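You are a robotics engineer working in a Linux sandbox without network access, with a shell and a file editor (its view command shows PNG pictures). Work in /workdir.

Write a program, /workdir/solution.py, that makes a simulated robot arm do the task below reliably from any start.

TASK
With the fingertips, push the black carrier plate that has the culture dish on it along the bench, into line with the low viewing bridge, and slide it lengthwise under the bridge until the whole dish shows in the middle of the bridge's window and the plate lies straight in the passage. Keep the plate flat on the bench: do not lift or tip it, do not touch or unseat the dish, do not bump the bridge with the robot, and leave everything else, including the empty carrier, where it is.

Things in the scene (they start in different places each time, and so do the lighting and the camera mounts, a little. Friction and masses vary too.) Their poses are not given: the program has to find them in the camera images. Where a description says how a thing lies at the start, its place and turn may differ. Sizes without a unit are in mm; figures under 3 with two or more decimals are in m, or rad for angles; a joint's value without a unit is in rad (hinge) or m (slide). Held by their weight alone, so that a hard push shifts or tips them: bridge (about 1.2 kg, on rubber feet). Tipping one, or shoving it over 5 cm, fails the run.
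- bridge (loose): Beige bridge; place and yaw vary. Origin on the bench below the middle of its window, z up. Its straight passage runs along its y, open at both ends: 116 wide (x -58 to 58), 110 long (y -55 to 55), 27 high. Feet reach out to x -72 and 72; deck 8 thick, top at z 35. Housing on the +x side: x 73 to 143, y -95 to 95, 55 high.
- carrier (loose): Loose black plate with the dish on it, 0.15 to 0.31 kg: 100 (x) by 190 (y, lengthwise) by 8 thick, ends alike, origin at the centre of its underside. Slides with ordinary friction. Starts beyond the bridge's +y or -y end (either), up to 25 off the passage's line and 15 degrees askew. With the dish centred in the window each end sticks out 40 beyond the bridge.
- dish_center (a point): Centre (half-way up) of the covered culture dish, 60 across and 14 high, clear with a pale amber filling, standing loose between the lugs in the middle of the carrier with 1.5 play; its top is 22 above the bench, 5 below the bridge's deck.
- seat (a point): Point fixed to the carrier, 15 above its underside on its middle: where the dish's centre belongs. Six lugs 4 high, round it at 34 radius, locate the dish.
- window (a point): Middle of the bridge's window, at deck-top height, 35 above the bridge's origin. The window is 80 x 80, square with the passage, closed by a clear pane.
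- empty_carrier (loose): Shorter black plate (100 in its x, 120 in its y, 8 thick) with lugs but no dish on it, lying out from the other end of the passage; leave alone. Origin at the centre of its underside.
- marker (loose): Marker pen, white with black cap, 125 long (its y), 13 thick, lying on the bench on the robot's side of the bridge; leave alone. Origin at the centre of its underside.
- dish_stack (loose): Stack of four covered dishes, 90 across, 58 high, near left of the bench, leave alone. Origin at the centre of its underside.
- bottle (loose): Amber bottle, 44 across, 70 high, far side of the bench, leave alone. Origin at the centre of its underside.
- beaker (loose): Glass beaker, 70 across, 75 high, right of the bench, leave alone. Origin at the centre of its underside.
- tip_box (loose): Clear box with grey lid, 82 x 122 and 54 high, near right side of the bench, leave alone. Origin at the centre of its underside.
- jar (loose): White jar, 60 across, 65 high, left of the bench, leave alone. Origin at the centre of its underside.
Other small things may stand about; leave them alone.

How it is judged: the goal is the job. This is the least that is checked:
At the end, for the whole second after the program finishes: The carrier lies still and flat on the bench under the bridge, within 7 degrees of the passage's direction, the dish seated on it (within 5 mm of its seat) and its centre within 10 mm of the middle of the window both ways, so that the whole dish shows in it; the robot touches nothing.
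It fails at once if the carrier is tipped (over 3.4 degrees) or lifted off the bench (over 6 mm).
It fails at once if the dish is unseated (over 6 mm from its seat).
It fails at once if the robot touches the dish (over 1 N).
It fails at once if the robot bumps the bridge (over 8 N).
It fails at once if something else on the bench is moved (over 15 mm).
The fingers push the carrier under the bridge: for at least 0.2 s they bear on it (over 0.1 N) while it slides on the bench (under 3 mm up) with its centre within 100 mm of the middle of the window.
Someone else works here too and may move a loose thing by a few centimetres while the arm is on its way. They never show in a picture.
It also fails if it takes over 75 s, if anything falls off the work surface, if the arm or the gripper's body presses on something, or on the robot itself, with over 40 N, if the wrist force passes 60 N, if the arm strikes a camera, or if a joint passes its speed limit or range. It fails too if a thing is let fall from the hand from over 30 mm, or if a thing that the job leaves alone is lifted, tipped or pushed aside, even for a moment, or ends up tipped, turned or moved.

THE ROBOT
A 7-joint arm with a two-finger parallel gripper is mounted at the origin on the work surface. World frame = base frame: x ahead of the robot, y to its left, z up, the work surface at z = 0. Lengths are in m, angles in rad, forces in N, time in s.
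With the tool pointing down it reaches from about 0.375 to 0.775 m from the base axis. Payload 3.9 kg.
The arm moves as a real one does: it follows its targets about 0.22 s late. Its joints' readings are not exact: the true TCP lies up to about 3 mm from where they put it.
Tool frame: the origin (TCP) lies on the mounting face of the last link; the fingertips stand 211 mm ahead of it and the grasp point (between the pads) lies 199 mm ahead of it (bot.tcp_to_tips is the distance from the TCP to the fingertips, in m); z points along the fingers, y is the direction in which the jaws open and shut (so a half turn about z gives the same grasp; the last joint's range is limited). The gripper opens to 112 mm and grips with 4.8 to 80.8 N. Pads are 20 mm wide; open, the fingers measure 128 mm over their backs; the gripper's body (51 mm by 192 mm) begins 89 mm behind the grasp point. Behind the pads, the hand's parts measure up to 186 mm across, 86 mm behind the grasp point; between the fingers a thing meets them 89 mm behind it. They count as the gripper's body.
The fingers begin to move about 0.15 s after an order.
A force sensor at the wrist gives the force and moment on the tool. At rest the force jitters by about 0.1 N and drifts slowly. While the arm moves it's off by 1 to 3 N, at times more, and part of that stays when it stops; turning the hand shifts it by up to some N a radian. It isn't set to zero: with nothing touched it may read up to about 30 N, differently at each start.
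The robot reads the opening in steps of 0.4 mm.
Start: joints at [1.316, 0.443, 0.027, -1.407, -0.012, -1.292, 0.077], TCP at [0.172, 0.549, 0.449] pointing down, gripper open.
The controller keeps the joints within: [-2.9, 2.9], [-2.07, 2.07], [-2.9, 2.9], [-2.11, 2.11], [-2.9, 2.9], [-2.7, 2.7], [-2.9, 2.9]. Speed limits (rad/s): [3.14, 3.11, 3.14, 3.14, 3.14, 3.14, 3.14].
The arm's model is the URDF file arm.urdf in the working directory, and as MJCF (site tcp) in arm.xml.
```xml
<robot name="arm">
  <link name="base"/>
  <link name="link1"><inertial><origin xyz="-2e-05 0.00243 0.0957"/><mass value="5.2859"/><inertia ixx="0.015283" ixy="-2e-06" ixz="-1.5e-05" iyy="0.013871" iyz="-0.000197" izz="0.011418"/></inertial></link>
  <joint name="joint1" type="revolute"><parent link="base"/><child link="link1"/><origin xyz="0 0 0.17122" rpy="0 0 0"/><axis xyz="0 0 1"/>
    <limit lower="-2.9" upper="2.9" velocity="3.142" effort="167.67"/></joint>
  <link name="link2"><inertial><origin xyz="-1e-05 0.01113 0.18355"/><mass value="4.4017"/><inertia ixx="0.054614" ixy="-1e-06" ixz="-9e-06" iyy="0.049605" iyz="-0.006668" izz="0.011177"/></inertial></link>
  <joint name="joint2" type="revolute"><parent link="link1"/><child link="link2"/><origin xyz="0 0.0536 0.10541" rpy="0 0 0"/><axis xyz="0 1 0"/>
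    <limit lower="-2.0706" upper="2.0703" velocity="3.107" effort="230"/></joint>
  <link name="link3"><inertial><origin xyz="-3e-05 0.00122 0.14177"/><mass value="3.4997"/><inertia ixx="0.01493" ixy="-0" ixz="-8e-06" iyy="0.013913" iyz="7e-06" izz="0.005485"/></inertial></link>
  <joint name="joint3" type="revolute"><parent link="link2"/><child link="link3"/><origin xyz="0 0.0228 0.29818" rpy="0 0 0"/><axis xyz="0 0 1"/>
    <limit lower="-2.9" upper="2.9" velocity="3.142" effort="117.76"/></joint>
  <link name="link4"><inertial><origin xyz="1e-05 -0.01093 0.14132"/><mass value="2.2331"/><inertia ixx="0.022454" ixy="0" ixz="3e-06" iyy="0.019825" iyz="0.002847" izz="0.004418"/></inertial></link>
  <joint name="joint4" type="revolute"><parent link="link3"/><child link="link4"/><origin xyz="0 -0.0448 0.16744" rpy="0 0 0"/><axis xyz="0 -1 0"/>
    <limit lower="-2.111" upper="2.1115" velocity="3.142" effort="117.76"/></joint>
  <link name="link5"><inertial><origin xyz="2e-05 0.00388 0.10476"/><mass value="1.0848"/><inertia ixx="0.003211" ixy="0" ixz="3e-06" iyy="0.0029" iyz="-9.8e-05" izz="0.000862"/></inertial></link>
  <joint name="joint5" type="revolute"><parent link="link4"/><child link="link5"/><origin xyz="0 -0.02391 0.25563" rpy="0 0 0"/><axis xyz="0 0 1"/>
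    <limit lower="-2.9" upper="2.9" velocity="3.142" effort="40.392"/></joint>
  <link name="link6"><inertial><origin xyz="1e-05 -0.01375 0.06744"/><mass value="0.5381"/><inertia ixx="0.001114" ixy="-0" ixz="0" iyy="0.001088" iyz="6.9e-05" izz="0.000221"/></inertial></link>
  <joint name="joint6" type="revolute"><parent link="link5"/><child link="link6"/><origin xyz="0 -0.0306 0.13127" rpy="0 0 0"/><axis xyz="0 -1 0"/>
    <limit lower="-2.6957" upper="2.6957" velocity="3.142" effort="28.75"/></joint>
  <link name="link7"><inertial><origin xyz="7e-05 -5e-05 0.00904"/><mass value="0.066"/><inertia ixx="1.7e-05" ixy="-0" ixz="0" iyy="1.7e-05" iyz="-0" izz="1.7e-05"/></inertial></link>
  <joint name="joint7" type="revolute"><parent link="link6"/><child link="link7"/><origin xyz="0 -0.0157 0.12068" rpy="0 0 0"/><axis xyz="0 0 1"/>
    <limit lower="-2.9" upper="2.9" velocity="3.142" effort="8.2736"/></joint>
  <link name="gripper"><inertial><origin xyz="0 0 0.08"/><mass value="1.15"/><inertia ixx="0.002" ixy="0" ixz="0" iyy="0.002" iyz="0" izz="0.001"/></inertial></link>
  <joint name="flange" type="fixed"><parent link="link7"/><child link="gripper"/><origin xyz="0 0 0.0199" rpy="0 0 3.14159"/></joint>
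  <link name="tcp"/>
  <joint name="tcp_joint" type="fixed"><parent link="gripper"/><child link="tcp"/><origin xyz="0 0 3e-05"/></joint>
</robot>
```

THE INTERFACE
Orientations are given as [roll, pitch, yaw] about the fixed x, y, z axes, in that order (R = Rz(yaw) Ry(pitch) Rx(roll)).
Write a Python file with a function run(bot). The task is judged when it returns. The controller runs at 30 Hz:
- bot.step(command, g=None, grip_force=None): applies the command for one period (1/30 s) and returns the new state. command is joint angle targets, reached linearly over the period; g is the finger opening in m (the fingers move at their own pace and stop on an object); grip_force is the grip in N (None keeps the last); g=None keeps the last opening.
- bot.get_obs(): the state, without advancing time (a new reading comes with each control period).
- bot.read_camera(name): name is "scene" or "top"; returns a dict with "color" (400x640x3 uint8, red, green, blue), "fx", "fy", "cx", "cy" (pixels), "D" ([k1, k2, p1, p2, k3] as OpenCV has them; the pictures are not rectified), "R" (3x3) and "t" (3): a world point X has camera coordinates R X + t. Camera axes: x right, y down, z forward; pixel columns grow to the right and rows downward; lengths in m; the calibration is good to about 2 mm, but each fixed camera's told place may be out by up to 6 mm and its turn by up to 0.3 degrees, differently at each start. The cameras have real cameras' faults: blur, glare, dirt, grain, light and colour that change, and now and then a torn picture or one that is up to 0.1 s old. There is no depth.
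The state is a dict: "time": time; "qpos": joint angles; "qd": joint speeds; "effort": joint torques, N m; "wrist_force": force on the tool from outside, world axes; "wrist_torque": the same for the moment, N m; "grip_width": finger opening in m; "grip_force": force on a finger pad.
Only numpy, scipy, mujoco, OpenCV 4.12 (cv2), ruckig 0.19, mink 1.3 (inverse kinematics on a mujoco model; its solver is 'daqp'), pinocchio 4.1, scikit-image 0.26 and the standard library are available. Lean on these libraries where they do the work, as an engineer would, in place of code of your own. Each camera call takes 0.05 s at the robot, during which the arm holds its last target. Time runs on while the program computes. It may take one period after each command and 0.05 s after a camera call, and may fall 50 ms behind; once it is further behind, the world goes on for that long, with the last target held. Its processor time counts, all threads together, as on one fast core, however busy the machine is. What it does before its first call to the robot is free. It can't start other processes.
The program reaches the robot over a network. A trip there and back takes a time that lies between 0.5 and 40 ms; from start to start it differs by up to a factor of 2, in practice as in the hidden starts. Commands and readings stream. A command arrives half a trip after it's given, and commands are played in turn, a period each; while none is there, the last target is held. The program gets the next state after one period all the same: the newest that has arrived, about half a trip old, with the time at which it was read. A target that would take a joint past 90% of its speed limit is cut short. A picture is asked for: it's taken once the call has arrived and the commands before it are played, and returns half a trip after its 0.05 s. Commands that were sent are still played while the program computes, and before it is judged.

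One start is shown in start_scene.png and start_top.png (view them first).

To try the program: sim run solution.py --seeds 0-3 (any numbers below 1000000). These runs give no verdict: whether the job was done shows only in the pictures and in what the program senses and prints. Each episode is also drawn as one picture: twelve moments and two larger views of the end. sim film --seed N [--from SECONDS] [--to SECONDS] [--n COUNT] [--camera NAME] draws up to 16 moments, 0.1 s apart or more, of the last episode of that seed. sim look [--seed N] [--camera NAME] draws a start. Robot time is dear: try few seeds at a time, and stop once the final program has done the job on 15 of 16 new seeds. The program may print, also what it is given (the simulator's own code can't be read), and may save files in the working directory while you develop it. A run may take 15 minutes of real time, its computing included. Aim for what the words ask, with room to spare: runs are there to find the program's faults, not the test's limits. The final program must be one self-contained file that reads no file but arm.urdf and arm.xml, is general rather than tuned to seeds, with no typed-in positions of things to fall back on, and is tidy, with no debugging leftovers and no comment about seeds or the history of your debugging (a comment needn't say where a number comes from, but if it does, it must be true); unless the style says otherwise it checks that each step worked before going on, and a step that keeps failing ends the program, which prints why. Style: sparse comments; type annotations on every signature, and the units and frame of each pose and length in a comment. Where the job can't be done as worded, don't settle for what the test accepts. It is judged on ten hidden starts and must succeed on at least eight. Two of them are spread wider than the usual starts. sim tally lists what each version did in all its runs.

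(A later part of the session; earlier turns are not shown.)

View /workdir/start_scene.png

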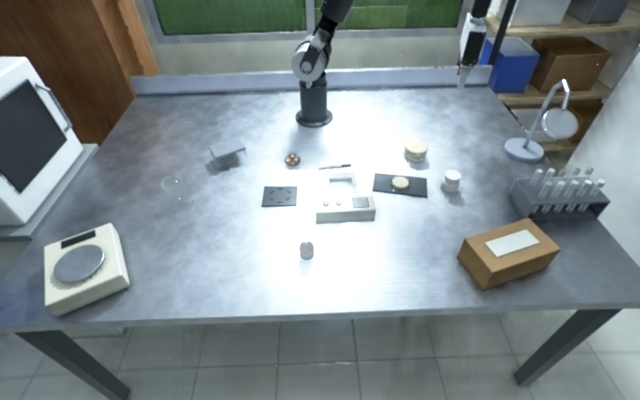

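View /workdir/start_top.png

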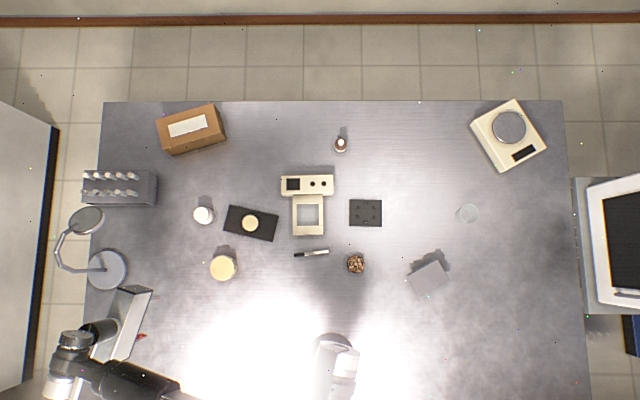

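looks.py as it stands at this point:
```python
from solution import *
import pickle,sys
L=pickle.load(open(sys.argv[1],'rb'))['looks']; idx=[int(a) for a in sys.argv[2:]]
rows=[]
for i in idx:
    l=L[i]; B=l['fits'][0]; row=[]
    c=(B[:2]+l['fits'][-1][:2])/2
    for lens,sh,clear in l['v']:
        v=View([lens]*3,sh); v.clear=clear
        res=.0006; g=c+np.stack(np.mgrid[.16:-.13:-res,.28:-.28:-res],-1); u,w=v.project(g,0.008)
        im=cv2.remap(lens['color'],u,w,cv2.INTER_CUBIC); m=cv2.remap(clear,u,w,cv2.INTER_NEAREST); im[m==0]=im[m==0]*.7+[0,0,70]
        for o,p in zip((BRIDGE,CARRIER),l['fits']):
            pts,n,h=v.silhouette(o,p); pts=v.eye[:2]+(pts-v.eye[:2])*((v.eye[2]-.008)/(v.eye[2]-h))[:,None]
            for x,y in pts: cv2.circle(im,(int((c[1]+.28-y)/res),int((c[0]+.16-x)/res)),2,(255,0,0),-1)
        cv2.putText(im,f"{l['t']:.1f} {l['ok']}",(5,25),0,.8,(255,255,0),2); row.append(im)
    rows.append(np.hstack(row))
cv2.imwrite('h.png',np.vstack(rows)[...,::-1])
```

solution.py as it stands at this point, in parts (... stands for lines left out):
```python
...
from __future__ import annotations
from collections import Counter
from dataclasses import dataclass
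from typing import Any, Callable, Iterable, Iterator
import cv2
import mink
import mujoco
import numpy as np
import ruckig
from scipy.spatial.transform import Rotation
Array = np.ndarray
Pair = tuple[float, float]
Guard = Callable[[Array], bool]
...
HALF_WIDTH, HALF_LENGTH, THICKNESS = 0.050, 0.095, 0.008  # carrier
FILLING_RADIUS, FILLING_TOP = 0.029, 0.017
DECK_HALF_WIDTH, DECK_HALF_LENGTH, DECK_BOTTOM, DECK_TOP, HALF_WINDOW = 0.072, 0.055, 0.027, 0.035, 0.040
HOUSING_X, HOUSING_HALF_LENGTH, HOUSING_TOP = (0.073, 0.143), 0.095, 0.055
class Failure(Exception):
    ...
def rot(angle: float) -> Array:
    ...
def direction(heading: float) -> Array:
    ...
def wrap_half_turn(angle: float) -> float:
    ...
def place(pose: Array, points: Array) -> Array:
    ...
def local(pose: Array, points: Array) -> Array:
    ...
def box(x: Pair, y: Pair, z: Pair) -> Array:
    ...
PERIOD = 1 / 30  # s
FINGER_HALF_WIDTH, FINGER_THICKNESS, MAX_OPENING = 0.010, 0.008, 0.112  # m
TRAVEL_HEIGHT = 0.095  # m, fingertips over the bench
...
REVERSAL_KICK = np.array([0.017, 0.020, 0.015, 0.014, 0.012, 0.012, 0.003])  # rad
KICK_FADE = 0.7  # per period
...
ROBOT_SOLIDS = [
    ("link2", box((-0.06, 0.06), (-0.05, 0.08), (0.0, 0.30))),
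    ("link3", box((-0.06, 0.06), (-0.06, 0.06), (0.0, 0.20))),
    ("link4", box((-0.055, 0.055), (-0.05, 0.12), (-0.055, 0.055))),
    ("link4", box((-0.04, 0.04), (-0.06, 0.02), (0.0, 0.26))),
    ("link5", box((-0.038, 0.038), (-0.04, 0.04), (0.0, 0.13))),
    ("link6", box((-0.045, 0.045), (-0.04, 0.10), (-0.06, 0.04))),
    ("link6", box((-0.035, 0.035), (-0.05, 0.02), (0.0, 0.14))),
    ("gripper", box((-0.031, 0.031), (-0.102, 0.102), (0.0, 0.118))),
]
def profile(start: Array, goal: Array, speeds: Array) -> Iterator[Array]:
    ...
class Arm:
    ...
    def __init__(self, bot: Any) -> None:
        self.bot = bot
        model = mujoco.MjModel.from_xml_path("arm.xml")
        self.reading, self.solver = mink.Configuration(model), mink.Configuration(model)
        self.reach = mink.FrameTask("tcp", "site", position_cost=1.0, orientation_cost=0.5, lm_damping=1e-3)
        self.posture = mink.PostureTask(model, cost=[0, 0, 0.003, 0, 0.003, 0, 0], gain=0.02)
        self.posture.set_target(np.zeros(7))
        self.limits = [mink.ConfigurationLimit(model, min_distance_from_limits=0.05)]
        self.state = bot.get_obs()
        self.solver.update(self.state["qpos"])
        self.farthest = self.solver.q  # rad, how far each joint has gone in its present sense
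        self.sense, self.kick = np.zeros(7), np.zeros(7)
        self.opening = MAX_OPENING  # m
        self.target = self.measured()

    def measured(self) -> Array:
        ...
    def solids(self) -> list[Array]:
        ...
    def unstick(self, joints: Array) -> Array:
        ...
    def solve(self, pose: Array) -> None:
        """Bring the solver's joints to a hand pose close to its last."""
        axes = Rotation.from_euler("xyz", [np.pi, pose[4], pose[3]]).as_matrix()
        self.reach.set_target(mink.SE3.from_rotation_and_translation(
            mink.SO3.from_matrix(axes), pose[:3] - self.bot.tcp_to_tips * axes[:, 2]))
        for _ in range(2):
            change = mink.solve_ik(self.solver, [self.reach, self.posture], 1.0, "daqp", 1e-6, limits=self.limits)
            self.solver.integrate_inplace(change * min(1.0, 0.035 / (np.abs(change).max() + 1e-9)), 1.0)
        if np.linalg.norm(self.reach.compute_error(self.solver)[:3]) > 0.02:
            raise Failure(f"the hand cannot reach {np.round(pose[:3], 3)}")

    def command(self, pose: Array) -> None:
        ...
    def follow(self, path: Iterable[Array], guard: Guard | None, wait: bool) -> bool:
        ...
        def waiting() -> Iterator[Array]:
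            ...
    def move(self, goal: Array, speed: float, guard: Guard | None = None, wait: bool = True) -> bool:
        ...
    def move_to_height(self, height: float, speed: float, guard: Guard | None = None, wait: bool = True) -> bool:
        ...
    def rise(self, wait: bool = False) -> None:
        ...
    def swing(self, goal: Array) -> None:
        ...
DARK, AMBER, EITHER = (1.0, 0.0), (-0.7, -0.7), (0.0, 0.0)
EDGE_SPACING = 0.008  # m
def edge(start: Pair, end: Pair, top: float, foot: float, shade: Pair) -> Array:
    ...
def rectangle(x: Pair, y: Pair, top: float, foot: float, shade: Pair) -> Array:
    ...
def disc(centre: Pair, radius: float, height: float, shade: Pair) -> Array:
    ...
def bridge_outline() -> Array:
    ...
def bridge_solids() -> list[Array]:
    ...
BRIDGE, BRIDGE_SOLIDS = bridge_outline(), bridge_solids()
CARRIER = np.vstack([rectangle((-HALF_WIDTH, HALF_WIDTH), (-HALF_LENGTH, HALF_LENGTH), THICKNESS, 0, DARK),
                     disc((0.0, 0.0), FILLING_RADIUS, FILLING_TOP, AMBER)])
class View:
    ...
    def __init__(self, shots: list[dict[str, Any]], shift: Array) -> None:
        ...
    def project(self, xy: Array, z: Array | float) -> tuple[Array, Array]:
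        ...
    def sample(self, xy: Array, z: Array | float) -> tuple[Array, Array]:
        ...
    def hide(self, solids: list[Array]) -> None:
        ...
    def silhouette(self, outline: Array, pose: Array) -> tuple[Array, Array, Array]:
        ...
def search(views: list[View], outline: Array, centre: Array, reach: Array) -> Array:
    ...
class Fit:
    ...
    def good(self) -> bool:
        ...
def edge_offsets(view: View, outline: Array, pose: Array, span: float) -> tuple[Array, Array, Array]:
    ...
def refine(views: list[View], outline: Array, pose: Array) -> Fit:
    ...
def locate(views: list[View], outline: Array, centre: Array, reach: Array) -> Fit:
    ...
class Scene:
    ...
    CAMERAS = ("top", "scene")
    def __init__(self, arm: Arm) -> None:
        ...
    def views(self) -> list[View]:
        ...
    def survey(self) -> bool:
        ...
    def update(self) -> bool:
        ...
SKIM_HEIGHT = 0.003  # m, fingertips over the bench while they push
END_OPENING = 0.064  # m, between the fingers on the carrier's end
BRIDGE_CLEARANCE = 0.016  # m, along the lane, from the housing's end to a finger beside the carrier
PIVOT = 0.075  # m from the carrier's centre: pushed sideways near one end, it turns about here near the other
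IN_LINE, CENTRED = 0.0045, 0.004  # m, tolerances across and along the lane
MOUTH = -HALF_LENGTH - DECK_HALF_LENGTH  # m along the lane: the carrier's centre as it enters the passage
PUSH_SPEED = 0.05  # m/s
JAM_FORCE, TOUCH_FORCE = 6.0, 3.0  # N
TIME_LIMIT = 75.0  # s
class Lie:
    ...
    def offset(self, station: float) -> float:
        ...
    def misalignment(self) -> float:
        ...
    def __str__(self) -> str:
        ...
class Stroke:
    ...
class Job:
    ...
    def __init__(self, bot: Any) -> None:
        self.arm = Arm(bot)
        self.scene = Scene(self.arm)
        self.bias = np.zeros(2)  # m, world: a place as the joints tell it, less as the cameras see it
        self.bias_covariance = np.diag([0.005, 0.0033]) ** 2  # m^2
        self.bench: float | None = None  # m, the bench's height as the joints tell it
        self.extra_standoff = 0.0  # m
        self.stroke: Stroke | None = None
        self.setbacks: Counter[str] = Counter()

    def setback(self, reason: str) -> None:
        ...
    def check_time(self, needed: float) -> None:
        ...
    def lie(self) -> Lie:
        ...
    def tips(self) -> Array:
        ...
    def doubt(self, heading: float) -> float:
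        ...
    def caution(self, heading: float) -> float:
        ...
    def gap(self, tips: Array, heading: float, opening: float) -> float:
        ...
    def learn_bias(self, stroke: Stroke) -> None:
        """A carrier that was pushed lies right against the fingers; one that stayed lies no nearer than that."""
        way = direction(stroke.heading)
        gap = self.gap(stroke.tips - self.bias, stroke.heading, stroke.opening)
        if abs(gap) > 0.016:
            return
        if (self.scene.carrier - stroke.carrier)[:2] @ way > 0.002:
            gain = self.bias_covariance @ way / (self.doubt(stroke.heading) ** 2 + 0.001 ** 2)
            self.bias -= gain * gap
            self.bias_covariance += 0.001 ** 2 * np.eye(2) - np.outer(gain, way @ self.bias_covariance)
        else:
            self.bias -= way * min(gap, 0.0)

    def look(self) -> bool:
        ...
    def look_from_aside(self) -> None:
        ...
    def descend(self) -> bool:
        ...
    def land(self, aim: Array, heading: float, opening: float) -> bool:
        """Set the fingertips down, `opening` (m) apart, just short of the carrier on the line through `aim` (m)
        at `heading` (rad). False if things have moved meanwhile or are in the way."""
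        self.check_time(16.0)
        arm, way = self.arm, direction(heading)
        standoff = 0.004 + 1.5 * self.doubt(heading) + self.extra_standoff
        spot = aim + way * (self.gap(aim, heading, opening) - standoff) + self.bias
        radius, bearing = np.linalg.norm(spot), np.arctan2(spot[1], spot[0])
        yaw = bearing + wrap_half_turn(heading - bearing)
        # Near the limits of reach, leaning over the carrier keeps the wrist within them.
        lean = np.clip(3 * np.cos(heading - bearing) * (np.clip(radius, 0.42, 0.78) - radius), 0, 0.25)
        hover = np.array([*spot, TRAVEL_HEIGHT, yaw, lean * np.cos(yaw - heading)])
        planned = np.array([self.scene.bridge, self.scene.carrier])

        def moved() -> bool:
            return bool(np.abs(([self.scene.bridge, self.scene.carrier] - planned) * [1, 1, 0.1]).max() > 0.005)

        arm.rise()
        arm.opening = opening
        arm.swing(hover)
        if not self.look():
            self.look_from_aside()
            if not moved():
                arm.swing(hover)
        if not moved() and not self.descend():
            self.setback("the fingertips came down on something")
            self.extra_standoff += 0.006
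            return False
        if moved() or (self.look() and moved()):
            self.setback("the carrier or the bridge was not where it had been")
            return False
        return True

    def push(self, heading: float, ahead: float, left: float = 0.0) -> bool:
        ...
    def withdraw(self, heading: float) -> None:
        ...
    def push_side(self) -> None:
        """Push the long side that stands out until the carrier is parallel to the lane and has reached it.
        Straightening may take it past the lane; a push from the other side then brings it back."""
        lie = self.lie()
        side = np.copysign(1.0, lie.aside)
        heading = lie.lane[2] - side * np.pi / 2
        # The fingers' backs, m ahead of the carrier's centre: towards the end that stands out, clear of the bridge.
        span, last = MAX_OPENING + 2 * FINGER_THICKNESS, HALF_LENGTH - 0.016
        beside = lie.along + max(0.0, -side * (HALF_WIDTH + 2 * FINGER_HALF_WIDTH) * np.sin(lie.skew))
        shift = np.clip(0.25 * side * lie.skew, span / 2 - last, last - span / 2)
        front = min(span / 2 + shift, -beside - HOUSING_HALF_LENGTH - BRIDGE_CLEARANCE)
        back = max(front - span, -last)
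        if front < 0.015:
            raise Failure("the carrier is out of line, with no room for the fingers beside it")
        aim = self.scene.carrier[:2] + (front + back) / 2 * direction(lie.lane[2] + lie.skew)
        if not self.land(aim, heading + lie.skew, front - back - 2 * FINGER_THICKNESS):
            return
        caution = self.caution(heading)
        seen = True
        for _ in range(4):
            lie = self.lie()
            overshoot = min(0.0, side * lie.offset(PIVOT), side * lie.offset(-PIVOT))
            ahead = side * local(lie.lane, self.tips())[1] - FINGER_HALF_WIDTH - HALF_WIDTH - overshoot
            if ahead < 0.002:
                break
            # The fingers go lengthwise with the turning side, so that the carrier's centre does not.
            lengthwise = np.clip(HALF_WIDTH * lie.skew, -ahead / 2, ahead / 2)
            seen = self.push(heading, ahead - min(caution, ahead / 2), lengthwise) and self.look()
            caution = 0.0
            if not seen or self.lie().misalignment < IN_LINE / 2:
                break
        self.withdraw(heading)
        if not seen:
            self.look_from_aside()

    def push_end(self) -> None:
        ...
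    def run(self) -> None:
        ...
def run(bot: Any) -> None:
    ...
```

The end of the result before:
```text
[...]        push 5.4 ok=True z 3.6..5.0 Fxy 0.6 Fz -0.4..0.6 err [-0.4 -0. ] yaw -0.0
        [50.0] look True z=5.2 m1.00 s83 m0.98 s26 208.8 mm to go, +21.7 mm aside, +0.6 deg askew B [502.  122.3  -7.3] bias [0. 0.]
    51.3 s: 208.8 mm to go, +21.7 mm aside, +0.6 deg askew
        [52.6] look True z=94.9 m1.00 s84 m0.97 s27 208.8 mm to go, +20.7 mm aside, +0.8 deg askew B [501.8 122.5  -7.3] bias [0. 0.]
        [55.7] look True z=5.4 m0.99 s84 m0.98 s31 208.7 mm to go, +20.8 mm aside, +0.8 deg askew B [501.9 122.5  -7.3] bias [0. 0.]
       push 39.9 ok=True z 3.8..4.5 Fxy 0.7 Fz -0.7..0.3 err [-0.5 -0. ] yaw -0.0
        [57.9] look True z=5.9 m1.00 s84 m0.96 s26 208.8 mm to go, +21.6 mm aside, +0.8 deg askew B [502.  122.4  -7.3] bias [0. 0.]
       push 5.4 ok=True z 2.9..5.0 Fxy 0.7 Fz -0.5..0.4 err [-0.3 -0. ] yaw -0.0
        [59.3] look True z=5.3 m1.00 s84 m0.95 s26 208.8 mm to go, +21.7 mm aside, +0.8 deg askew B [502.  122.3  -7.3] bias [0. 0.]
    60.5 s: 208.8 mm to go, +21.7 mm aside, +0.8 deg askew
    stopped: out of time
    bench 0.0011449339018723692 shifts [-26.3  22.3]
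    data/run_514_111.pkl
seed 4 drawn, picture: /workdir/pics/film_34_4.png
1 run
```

```bash
cd /workdir; python3 - <<'E'
s=open('solution.py').read()
def rep(a,b):
    global s
    assert s.count(a)==1,a
    s=s.replace(a,b)
rep("        self.extra_standoff = 0.0  # m\n","")
rep(" + self.extra_standoff","")
rep("if abs(gap) > 0.016:\n            return","if abs(gap) > 0.03:  # m; someone has moved it since\n            return")
rep('''            self.extra_standoff += 0.006
            return False
''','''            on_carrier = arm.measured()[2] < THICKNESS + 0.005
            arm.rise(wait=True)
            self.look()
            if on_carrier and not moved():
                self.bias -= standoff * way
            return False
''')
rep('''            if not seen or self.lie().misalignment < IN_LINE / 2:
                break
''','''            lie = self.lie()
            if not seen or (side * lie.aside < 0.0015 and abs(lie.skew) < 0.02):
                break
''')
rep('''        for _ in range(4):
            lie = self.lie()
''','''        lie = self.lie()
        for _ in range(4):
''')
open('solution.py','w').write(s)
E
python3 - <<'E'
import pickle
L=pickle.load(open('data/run_468_-31.pkl','rb')); print([(i,round(l['t'],1),len(l['fits'])) for i,l in enumerate(L['looks'])])
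import numpy as np
np.set_printoptions(precision=1,suppress=True,linewidth=200)
A=np.array(L['steps']); m=A[:,0]>41; print((A[m][::12,[0,1,2,3,6,7,8,9]]*[1,1e3,1e3,1e3,1e3,1e3,1e3,57.3]))
E
python3 looks.py data/run_468_-31.pkl 12 -1; for f in bias; do cat solution.py f_$f.py hooks.py > dbg_$f.py; done;sim run dbg_bias.py --seeds 4-4 | cut -c1-150
```

View /workdir/h.png

```text
[(0, 2.1, 2), (1, 5.4, 0), (2, 7.4, 2), (3, 14.9, 0), (4, 16.4, 0), (5, 19.7, 2), (6, 21.6, 0), (7, 23.8, 2), (8, 28.4, 0), (9, 29.5, 0), (10, 32.8, 2), (11, 35.1, 0), (12, 37.1, 2), (13, 41.3, 0), (14, 42.9, 0), (15, 45.3, 0), (16, 48.1, 0), (17, 49.0, 0), (18, 49.5, 0), (19, 52.4, 2)]
[[  41.   443.9 -345.2    3.6  443.9 -345.2    5.   -95. ]
 [  41.4  443.9 -344.6    3.6  443.9 -345.2    3.7  -95. ]
 [  41.8  445.3 -328.1    3.6  443.9 -338.6    3.3  -95. ]
 [  42.2  447.  -308.1    3.6  445.7 -319.7    3.8  -95. ]
 [  42.6  447.9 -297.3    3.6  447.3 -301.5    3.8  -94.9]
 [  43.   447.9 -297.     3.6  447.5 -298.1    3.8  -95. ]
 [  43.4  449.2 -281.9    3.6  449.8 -289.9    3.3  -94.8]
 [  43.8  450.8 -261.9    3.6  449.1 -274.     3.8  -95. ]
 [  44.2  452.4 -241.9    3.6  450.9 -254.1    3.8  -95. ]
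 [  44.6  453.  -235.5    3.6  453.1 -237.     3.7  -94.9]
 [  45.   453.  -235.5    3.6  454.7 -233.2    3.3  -94.7]
 [  45.4  453.  -235.2    3.6  453.1 -235.     3.5  -94.9]
 [  45.8  454.4 -220.1    3.6  453.4 -230.     3.6  -95. ]
 [  46.2  456.2 -200.1    3.6  455.3 -211.1    3.7  -94.9]
 [  46.6  457.9 -180.1    3.6  455.5 -194.1    4.   -95.2]
 [  47.   459.7 -160.1    3.6  458.5 -171.9    3.8  -95.1]
 [  47.4  460.3 -153.8    3.6  460.6 -154.5    3.5  -94.9]
 [  47.8  460.3 -153.8    3.6  461.5 -151.5    3.3  -94.6]
 [  48.2  460.4 -152.7    3.6  460.4 -153.7    3.6  -94.8]
 [  48.6  461.8 -139.9    3.6  461.1 -146.7    3.7  -94.9]
 [  49.   461.9 -139.4    3.6  461.9 -139.9    3.7  -94.9]
 [  49.4  462.1 -138.     3.6  462.  -138.6    3.7  -94.9]
 [  49.8  461.6 -143.6    9.3  461.5 -139.3    4.8  -95. ]
 [  50.2  461.5 -144.    37.2  460.9 -143.9   12.3  -95. ]
 [  50.6  461.5 -144.    95.   462.4 -144.4   73.5  -95. ]
 [  51.   451.4 -213.8  132.3  459.8 -156.4  100.7  -94.9]
 [  51.4  422.9 -302.6  180.   436.3 -270.2  161.9  -95.1]
 [  51.8  422.9 -302.6  180.   423.5 -301.1  179.   -94.9]]
seed 4: ran (49.47 s, 3.42 s of it while the program computed)
  peaks (forces smoothed over 0.04 s; joint_speed as a share of its limit): {'wrist_N': 9.77, 'joint_speed': 0.37}
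  printed:
        [2.2] look True z=238.1 m0.99 s88 m1.00 s56 204.1 mm to go, -18.6 mm aside, -9.2 deg askew B [514.  111.4  -7.3] bias [0. 0.]
        [2.7] look True z=238.2 m0.99 s86 m1.00 s57 204.1 mm to go, -18.6 mm aside, -9.2 deg askew B [502.  122.4  -7.3] bias [0. 0.]
    2.7 s: 204.1 mm to go, -18.6 mm aside, -9.2 deg askew
        [6.2] look True z=95.0 m0.99 s88 m1.00 s24 204.5 mm to go, -18.7 mm aside, -9.2 deg askew B [501.8 122.5  -7.3] bias [0. 0.]
    the fingertips came down on something
        [10.5] look True z=94.9 m0.99 s87 m1.00 s25 204.5 mm to go, -18.7 mm aside, -9.2 deg askew B [501.8 122.5  -7.3] bias [0. 0.]
    10.5 s: 204.5 mm to go, -18.7 mm aside, -9.2 deg askew
        [11.7] look True z=95.0 m0.99 s88 m1.00 s25 204.3 mm to go, -18.7 mm aside, -9.2 deg askew B [501.8 122.5  -7.3] bias [10.9 -3.2]
    the fingertips came down on something
        [16.1] look True z=94.9 m0.99 s87 m1.00 s27 204.5 mm to go, -18.0 mm aside, -8.9 deg askew B [501.9 122.4  -7.3] bias [10.9 -3.2]
    16.1 s: 204.5 mm to go, -18.0 mm aside, -8.9 deg askew
        [17.2] look True z=95.0 m1.00 s86 m1.00 s28 204.3 mm to go, -18.3 mm aside, -8.8 deg askew B [501.8 122.4  -7.3] bias [21.7 -6.4]
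        [23.7] look True z=4.3 m1.00 s67 m1.00 s13 203.8 mm to go, -18.4 mm aside, -9.1 deg askew B [501.6 122.5  -7.4] bias [21.7 -6.4]
       push 27.6 ok=True z 2.0..3.5 Fxy 1.7 Fz -1.1..0.6 err [-0.3 -1. ] yaw -0.1
        [25.9] look True z=4.1 m0.99 s76 m0.88 s11 208.8 mm to go, -4.8 mm aside, +0.6 deg askew B [501.7 122.5  -7.3] bias [21.7 -6.4]
       push 5.5 ok=True z 2.9..3.1 Fxy 0.6 Fz -0.9..0.1 err [0.6 0.5] yaw 0.0
        [27.1] look True z=4.1 m1.00 s81 m1.00 s12 209.0 mm to go, +0.1 mm aside, +1.3 deg askew B [501.7 122.5  -7.3] bias [21.  -6.4]
       push 2.1 ok=True z 2.7..3.0 Fxy 0.6 Fz -1.1..0.4 err [0.3 0.6] yaw 0.0
        [28.3] look True z=4.2 m0.99 s80 m0.96 s12 208.9 mm to go, +2.8 mm aside, +0.9 deg askew B [501.7 122.5  -7.3] bias [20.8 -6.4]
    29.5 s: 208.9 mm to go, +2.8 mm aside, +0.9 deg askew
        [31.8] look True z=95.0 m0.99 s85 m1.00 s47 209.4 mm to go, +2.6 mm aside, +0.3 deg askew B [501.9 122.3  -7.3] bias [21.  -6.4]
        [35.0] look True z=4.2 m0.99 s85 m1.00 s37 209.7 mm to go, +2.6 mm aside, +0.5 deg askew B [501.9 122.3  -7.3] bias [21.  -6.4]
       push 56.7 ok=True z 2.5..3.1 Fxy 1.5 Fz -0.9..0.3 err [ 0.  -0.4] yaw 0.0
        [37.2] look True z=4.2 m0.97 s83 m0.93 s19 157.5 mm to go, +0.2 mm aside, +0.3 deg askew B [501.7 122.3  -7.4] bias [21.  -6.4]
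       push 57.4 ok=True z 2.8..3.1 Fxy 0.9 Fz -1.2..0.4 err [-0.1 -0.8] yaw -0.0
        [39.5] look True z=4.2 m1.00 s91 m0.97 s13 99.8 mm to go, +0.2 mm aside, +0.0 deg askew B [501.7 122.2  -7.3] bias [ 20.4 -11.1]
       push 81.4 ok=True z 2.6..3.5 Fxy 1.0 Fz -1.3..0.6 err [-0.2 -0.8] yaw 0.0
        [42.3] look True z=4.1 m0.99 s60 m0.88 s14 19.9 mm to go, +0.3 mm aside, +0.2 deg askew B [501.5 122.7  -7.4] bias [ 20.3 -11.9]
       push 18.8 ok=True z 2.9..3.3 Fxy 0.8 Fz -0.4..1.1 err [-0.1 -0.6] yaw 0.0
        [43.8] look True z=4.2 m1.00 s58 m0.97 s12 1.5 mm to go, +0.1 mm aside, -0.0 deg askew B [501.4 122.7  -7.3] bias [ 20.3 -11.4]
       push 0.6 ok=True z 3.0..3.0 Fxy 0.2 Fz -0.9..-0.0 err [-0.  -0.2] yaw -0.1
        [44.7] look True z=4.2 m0.97 s57 m0.97 s12 0.5 mm to go, -0.0 mm aside, -0.1 deg askew B [501.4 122.7  -7.3] bias [ 20.4 -10.9]
        [48.0] look True z=180.1 m1.00 s92 m0.98 s29 0.0 mm to go, -0.4 mm aside, +0.6 deg askew B [501.7 122.3  -7.3] bias [ 20.4 -10.6]
    48.0 s: 0.0 mm to go, -0.4 mm aside, +0.6 deg askew
    done: the dish is in the middle of the window
    bench 0.001189160474037304 shifts [-26.3  22.3]
    data/run_514_111.pkl
seed 4 drawn, picture: /workdir/pics/film_35_4.png
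1 run
```

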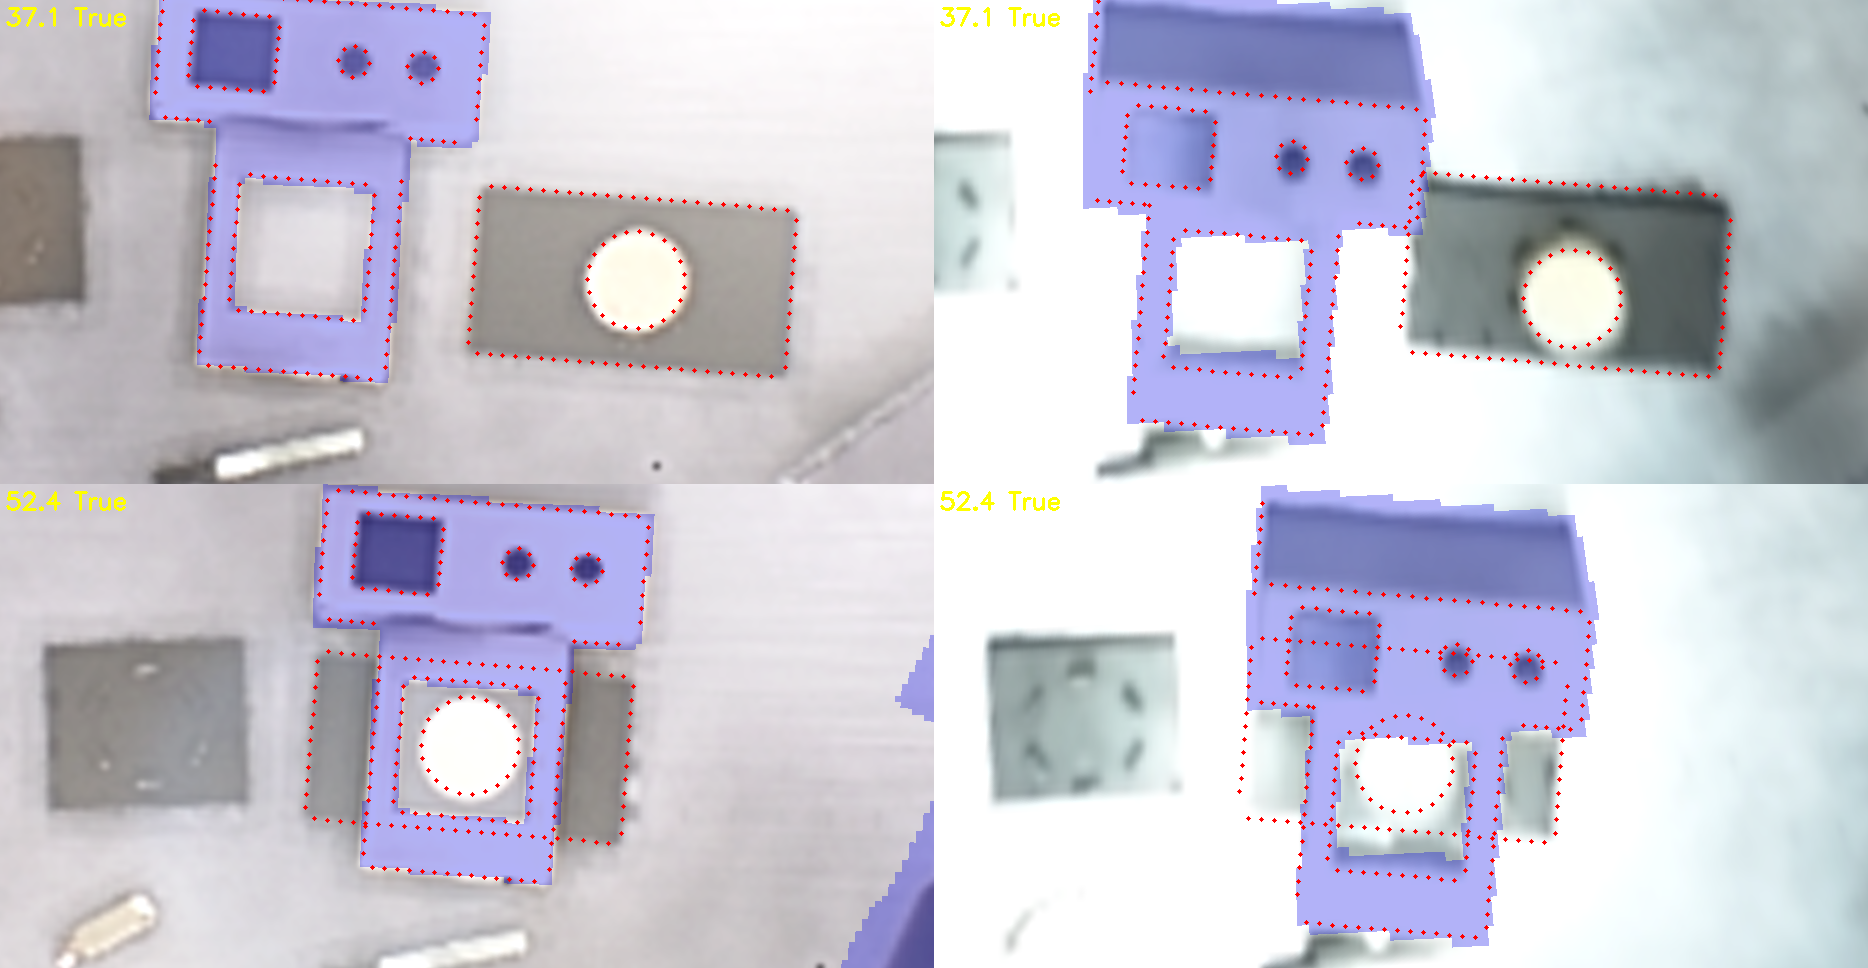

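```bash
cd /workdir; cat > t4.py <<'E'
from solution import *
class Bot:
    tcp_to_tips=.211
    def __init__(s,q): s.q=np.array(q); s.h=[]
    def get_obs(s): return dict(qpos=s.q,qd=np.zeros(7),wrist_force=np.zeros(3),grip_width=.112,time=len(s.h)/30)
    def step(s,q,g=None): s.q=s.a.solver.q.copy(); s.h.append([*s.q,*s.a.sense]); return s.get_obs()
np.set_printoptions(precision=4,suppress=True,linewidth=200)
for x in(.444,.6,.40,.37):
    b=Bot([1.316, 0.443, 0.027, -1.407, -0.012, -1.292, 0.077]); a=Arm(b); b.a=a
    a.swing(np.array([x,-.345,.095,-1.66,0])); a.move_to_height(.0036,.1)
    for y in(-.297,-.235,-.153,-.05,0):
        n=len(b.h); a.move(np.array([x+(y+.345)*.087*(x>.42),y,.0036,-1.66,0]),.05); H=np.array(b.h[n-1:])
        print(x,y,len(H),[(int(i),int(j)+1) for i,j in zip(*np.nonzero(np.diff(H[:,7:],axis=0)))],H[-1,:7]-H[0,:7],np.abs(a.measured()-a.target)[:3].max().round(4))
E
python3 t4.py
```

```text
0.444 -0.297 48 [(1, 2), (3, 1)] [ 0.0728 -0.0379  0.0085 -0.0786 -0.0078  0.0407  0.0848] 0.0
0.444 -0.235 56 [(0, 1), (2, 1)] [ 0.1094 -0.0386  0.0023 -0.0811 -0.0022  0.0425  0.1128] 0.0
0.444 -0.153 68 [] [ 0.1609 -0.0352  0.0007 -0.0742 -0.0006  0.0389  0.1619] 0.0
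0.444 -0.05 81 [] [ 0.2165 -0.0179  0.0005 -0.0377 -0.0004  0.0198  0.2172] 0.0
0.444 0 49 [(16, 4), (17, 6), (18, 2)] [ 0.1056  0.0022  0.0003  0.0047 -0.0003 -0.0025  0.106 ] 0.0
0.6 -0.297 48 [(1, 2), (3, 1)] [ 0.063  -0.0366  0.0067 -0.0767 -0.0063  0.0401  0.0704] 0.0
0.6 -0.235 56 [] [ 0.0897 -0.0358  0.0019 -0.0757 -0.0017  0.0399  0.0918] 0.0
0.6 -0.153 68 [] [ 0.1261 -0.0307  0.0006 -0.0649 -0.0006  0.0342  0.1268] 0.0
0.6 -0.05 81 [] [ 0.1639 -0.013   0.0005 -0.0274 -0.0004  0.0144  0.1645] 0.0
0.6 0 49 [(8, 4), (10, 6), (11, 2)] [ 0.0794  0.0038  0.0002  0.0082 -0.0002 -0.0043  0.0797] 0.0
0.4 -0.297 48 [(1, 2), (3, 1)] [ 0.0715 -0.044   0.0085 -0.0913 -0.0079  0.0474  0.0841] 0.0
0.4 -0.235 56 [(0, 1), (2, 1)] [ 0.1116 -0.0471  0.0023 -0.0989 -0.0022  0.0518  0.1151] 0.0
0.4 -0.153 68 [(39, 3), (39, 5), (40, 2), (40, 7)] [ 0.2502 -0.0243 -0.0992 -0.0717  0.0937  0.0432  0.0847] 0.0
0.4 -0.05 81 [(24, 6), (39, 7)] [ 0.4372  0.045  -0.2511  0.      0.2582 -0.0077  0.0039] 0.0
0.4 0 49 [] [ 0.1483  0.008  -0.0318  0.      0.0346 -0.0037  0.0925] 0.0
0.37 -0.297 48 [(1, 2), (3, 1)] [ 0.0731 -0.0449  0.0084 -0.0932 -0.0078  0.0484  0.0859] 0.0
0.37 -0.235 56 [(0, 1), (2, 1)] [ 0.1156 -0.0485  0.0023 -0.1018 -0.0021  0.0533  0.1191] 0.0
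0.37 -0.153 68 [(3, 3), (3, 5), (3, 7), (4, 2), (29, 6)] [ 0.4704  0.0616 -0.3781 -0.0004  0.3821 -0.0051 -0.1772] 0.0
0.37 -0.05 81 [(52, 7)] [ 0.4663  0.108  -0.2978  0.      0.3373 -0.0738 -0.0531] 0.0
0.37 0 49 [] [ 0.1607  0.0212 -0.0423  0.      0.0485 -0.0178  0.0896] 0.0
```

```bash
cd /workdir; python3 - <<'E'
s=open('solution.py').read()
def rep(a,b):
    global s
    assert s.count(a)==1,a
    s=s.replace(a,b)
rep("cost=[0, 0, 0.003, 0, 0.003, 0, 0], gain=0.02)","cost=[0, 0, 0.005, 0, 0.005, 0, 0])")
rep('''        for _ in range(2):
            change =''','''        # The elbow returns in step with the hand's motion, so that no joint reverses as a move starts or ends.
        self.posture.gain = min(0.05, 5.0 * np.linalg.norm((pose - self.target)[:3]))
        for _ in range(2):
            change =''')
open('solution.py','w').write(s)
E
python3 t4.py; for f in blind; do cat solution.py f_$f.py hooks.py > dbg_$f.py; done;sim run dbg_blind.py --seeds 118-118 | cut -c1-150 | grep -v False
```

```text
0.444 -0.297 48 [(2, 1), (2, 2)] [ 0.0781 -0.0362  0.0007 -0.0764 -0.0006  0.0402  0.0789] 0.0
0.444 -0.235 56 [] [ 0.1106 -0.0383  0.0006 -0.0806 -0.0006  0.0424  0.1114] 0.0
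0.444 -0.153 68 [] [ 0.161  -0.0352  0.0006 -0.0742 -0.0005  0.0389  0.1618] 0.0
0.444 -0.05 81 [] [ 0.2164 -0.0179  0.0006 -0.0377 -0.0006  0.0198  0.2173] 0.0
0.444 0 49 [(16, 4), (17, 6), (18, 2)] [ 0.1056  0.0022  0.0003  0.0047 -0.0003 -0.0025  0.106 ] 0.0
0.6 -0.297 48 [(2, 1), (2, 2)] [ 0.0663 -0.0353  0.0004 -0.0749 -0.0004  0.0396  0.0667] 0.0
0.6 -0.235 56 [] [ 0.0905 -0.0355  0.0005 -0.0753 -0.0004  0.0398  0.0909] 0.0
0.6 -0.153 68 [] [ 0.1262 -0.0307  0.0005 -0.0649 -0.0005  0.0342  0.1267] 0.0
0.6 -0.05 81 [] [ 0.1639 -0.013   0.0006 -0.0274 -0.0005  0.0144  0.1646] 0.0
0.6 0 49 [(8, 4), (10, 2), (10, 6)] [ 0.0794  0.0038  0.0003  0.0082 -0.0002 -0.0043  0.0797] 0.0
0.4 -0.297 48 [(2, 1), (2, 2)] [ 0.0771 -0.0423  0.0006 -0.0891 -0.0006  0.0468  0.0778] 0.0
0.4 -0.235 56 [] [ 0.1129 -0.0467  0.0006 -0.0984 -0.0005  0.0517  0.1136] 0.0
0.4 -0.153 68 [(39, 3), (39, 5), (40, 2), (40, 7)] [ 0.2498 -0.0243 -0.0988 -0.0719  0.0933  0.0433  0.0851] 0.0
0.4 -0.05 81 [(24, 6), (39, 7)] [ 0.4373  0.045  -0.2511  0.      0.2582 -0.0077  0.0038] 0.0
0.4 0 49 [] [ 0.1483  0.008  -0.0318  0.      0.0346 -0.0037  0.0925] 0.0
0.37 -0.297 48 [(2, 1), (2, 2)] [ 0.0788 -0.0432  0.0006 -0.091  -0.0006  0.0478  0.0796] 0.0
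0.37 -0.235 56 [] [ 0.1169 -0.0482  0.0006 -0.1014 -0.0005  0.0532  0.1177] 0.0
0.37 -0.153 68 [(3, 3), (3, 5), (3, 7), (4, 2), (29, 6)] [ 0.47    0.0615 -0.3777 -0.0005  0.3817 -0.0051 -0.1768] 0.0
0.37 -0.05 81 [(52, 7)] [ 0.4663  0.108  -0.2978 -0.      0.3373 -0.0738 -0.0531] 0.0
0.37 0 49 [] [ 0.1607  0.0212 -0.0423  0.      0.0485 -0.0178  0.0896] 0.0
seed 118: ran (51.32 s, 2.12 s of it while the program computed)
  peaks (forces smoothed over 0.04 s; joint_speed as a share of its limit): {'wrist_N': 15.74, 'joint_speed': 0.55}
  printed:
        [2.1] look True z=238.1 m0.98 s60 m1.00 s48 197.6 mm to go, +2.9 mm aside, +12.2 deg askew B [467.6 -30.8  -5.1] bias [0. 0.]
    2.1 s: 197.6 mm to go, +2.9 mm aside, +12.2 deg askew
        [7.3] look True z=180.0 m1.00 s59 m0.99 s48 197.6 mm to go, +3.3 mm aside, +12.1 deg askew B [467.3 -30.8  -4.9] bias [0. 0.]
       push 25.9 ok=True z 2.5..3.1 Fxy 1.6 Fz -0.8..1.1 err [-0.9 -0.3] yaw 0.1
        [19.0] look True z=180.0 m1.00 s59 m0.98 s44 201.0 mm to go, -8.1 mm aside, +3.4 deg askew B [467.3 -30.8  -4.9] bias [0. 0.]
    19.0 s: 201.0 mm to go, -8.1 mm aside, +3.4 deg askew
        [22.9] look True z=180.0 m1.00 s58 m0.99 s43 201.0 mm to go, -8.2 mm aside, +3.4 deg askew B [467.3 -30.8  -4.9] bias [ 3.1 -0.1]
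       push 15.3 ok=True z 2.5..3.2 Fxy 0.6 Fz -0.6..0.2 err [ 0.4 -0.4] yaw 0.1
        [31.7] look True z=180.0 m1.00 s58 m1.00 s44 200.4 mm to go, +0.5 mm aside, +0.5 deg askew B [467.4 -30.9  -5. ] bias [ 3.1 -0.1]
    31.7 s: 200.4 mm to go, +0.5 mm aside, +0.5 deg askew
        [35.8] look True z=180.0 m1.00 s59 m0.99 s44 200.4 mm to go, +0.6 mm aside, +0.5 deg askew B [467.4 -30.8  -4.9] bias [ 3.3 -0.1]
       push 47.9 ok=True z 2.5..3.1 Fxy 1.8 Fz -1.4..0.3 err [ 0.3 -0.3] yaw 0.1
       push 62.0 ok=True z 2.9..3.0 Fxy 0.9 Fz -0.8..1.4 err [-0.  -0.6] yaw 0.0
       push 82.0 ok=True z 3.0..3.0 Fxy 1.0 Fz -0.2..1.1 err [-0.1 -0.6] yaw -0.0
       push 14.4 ok=True z 3.0..3.0 Fxy 0.6 Fz -0.3..0.5 err [-0.1 -0.6] yaw -0.0
       push 1.5 ok=True z 3.0..3.0 Fxy 0.5 Fz 0.1..0.6 err [-0.1 -0.4] yaw -0.1
        [49.9] look True z=180.0 m1.00 s59 m0.94 s22 2.7 mm to go, -1.2 mm aside, -0.0 deg askew B [467.2 -31.2  -4.9] bias [ 3.3 -0.1]
    49.9 s: 2.7 mm to go, -1.2 mm aside, -0.0 deg askew
    done: the dish is in the middle of the window
    bench 0.0006189662479755831 shifts [ 1.2 -3.6]
    data/run_468_-31.pkl
seed 118 drawn, picture: /workdir/pics/film_36_118.png
1 run
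```

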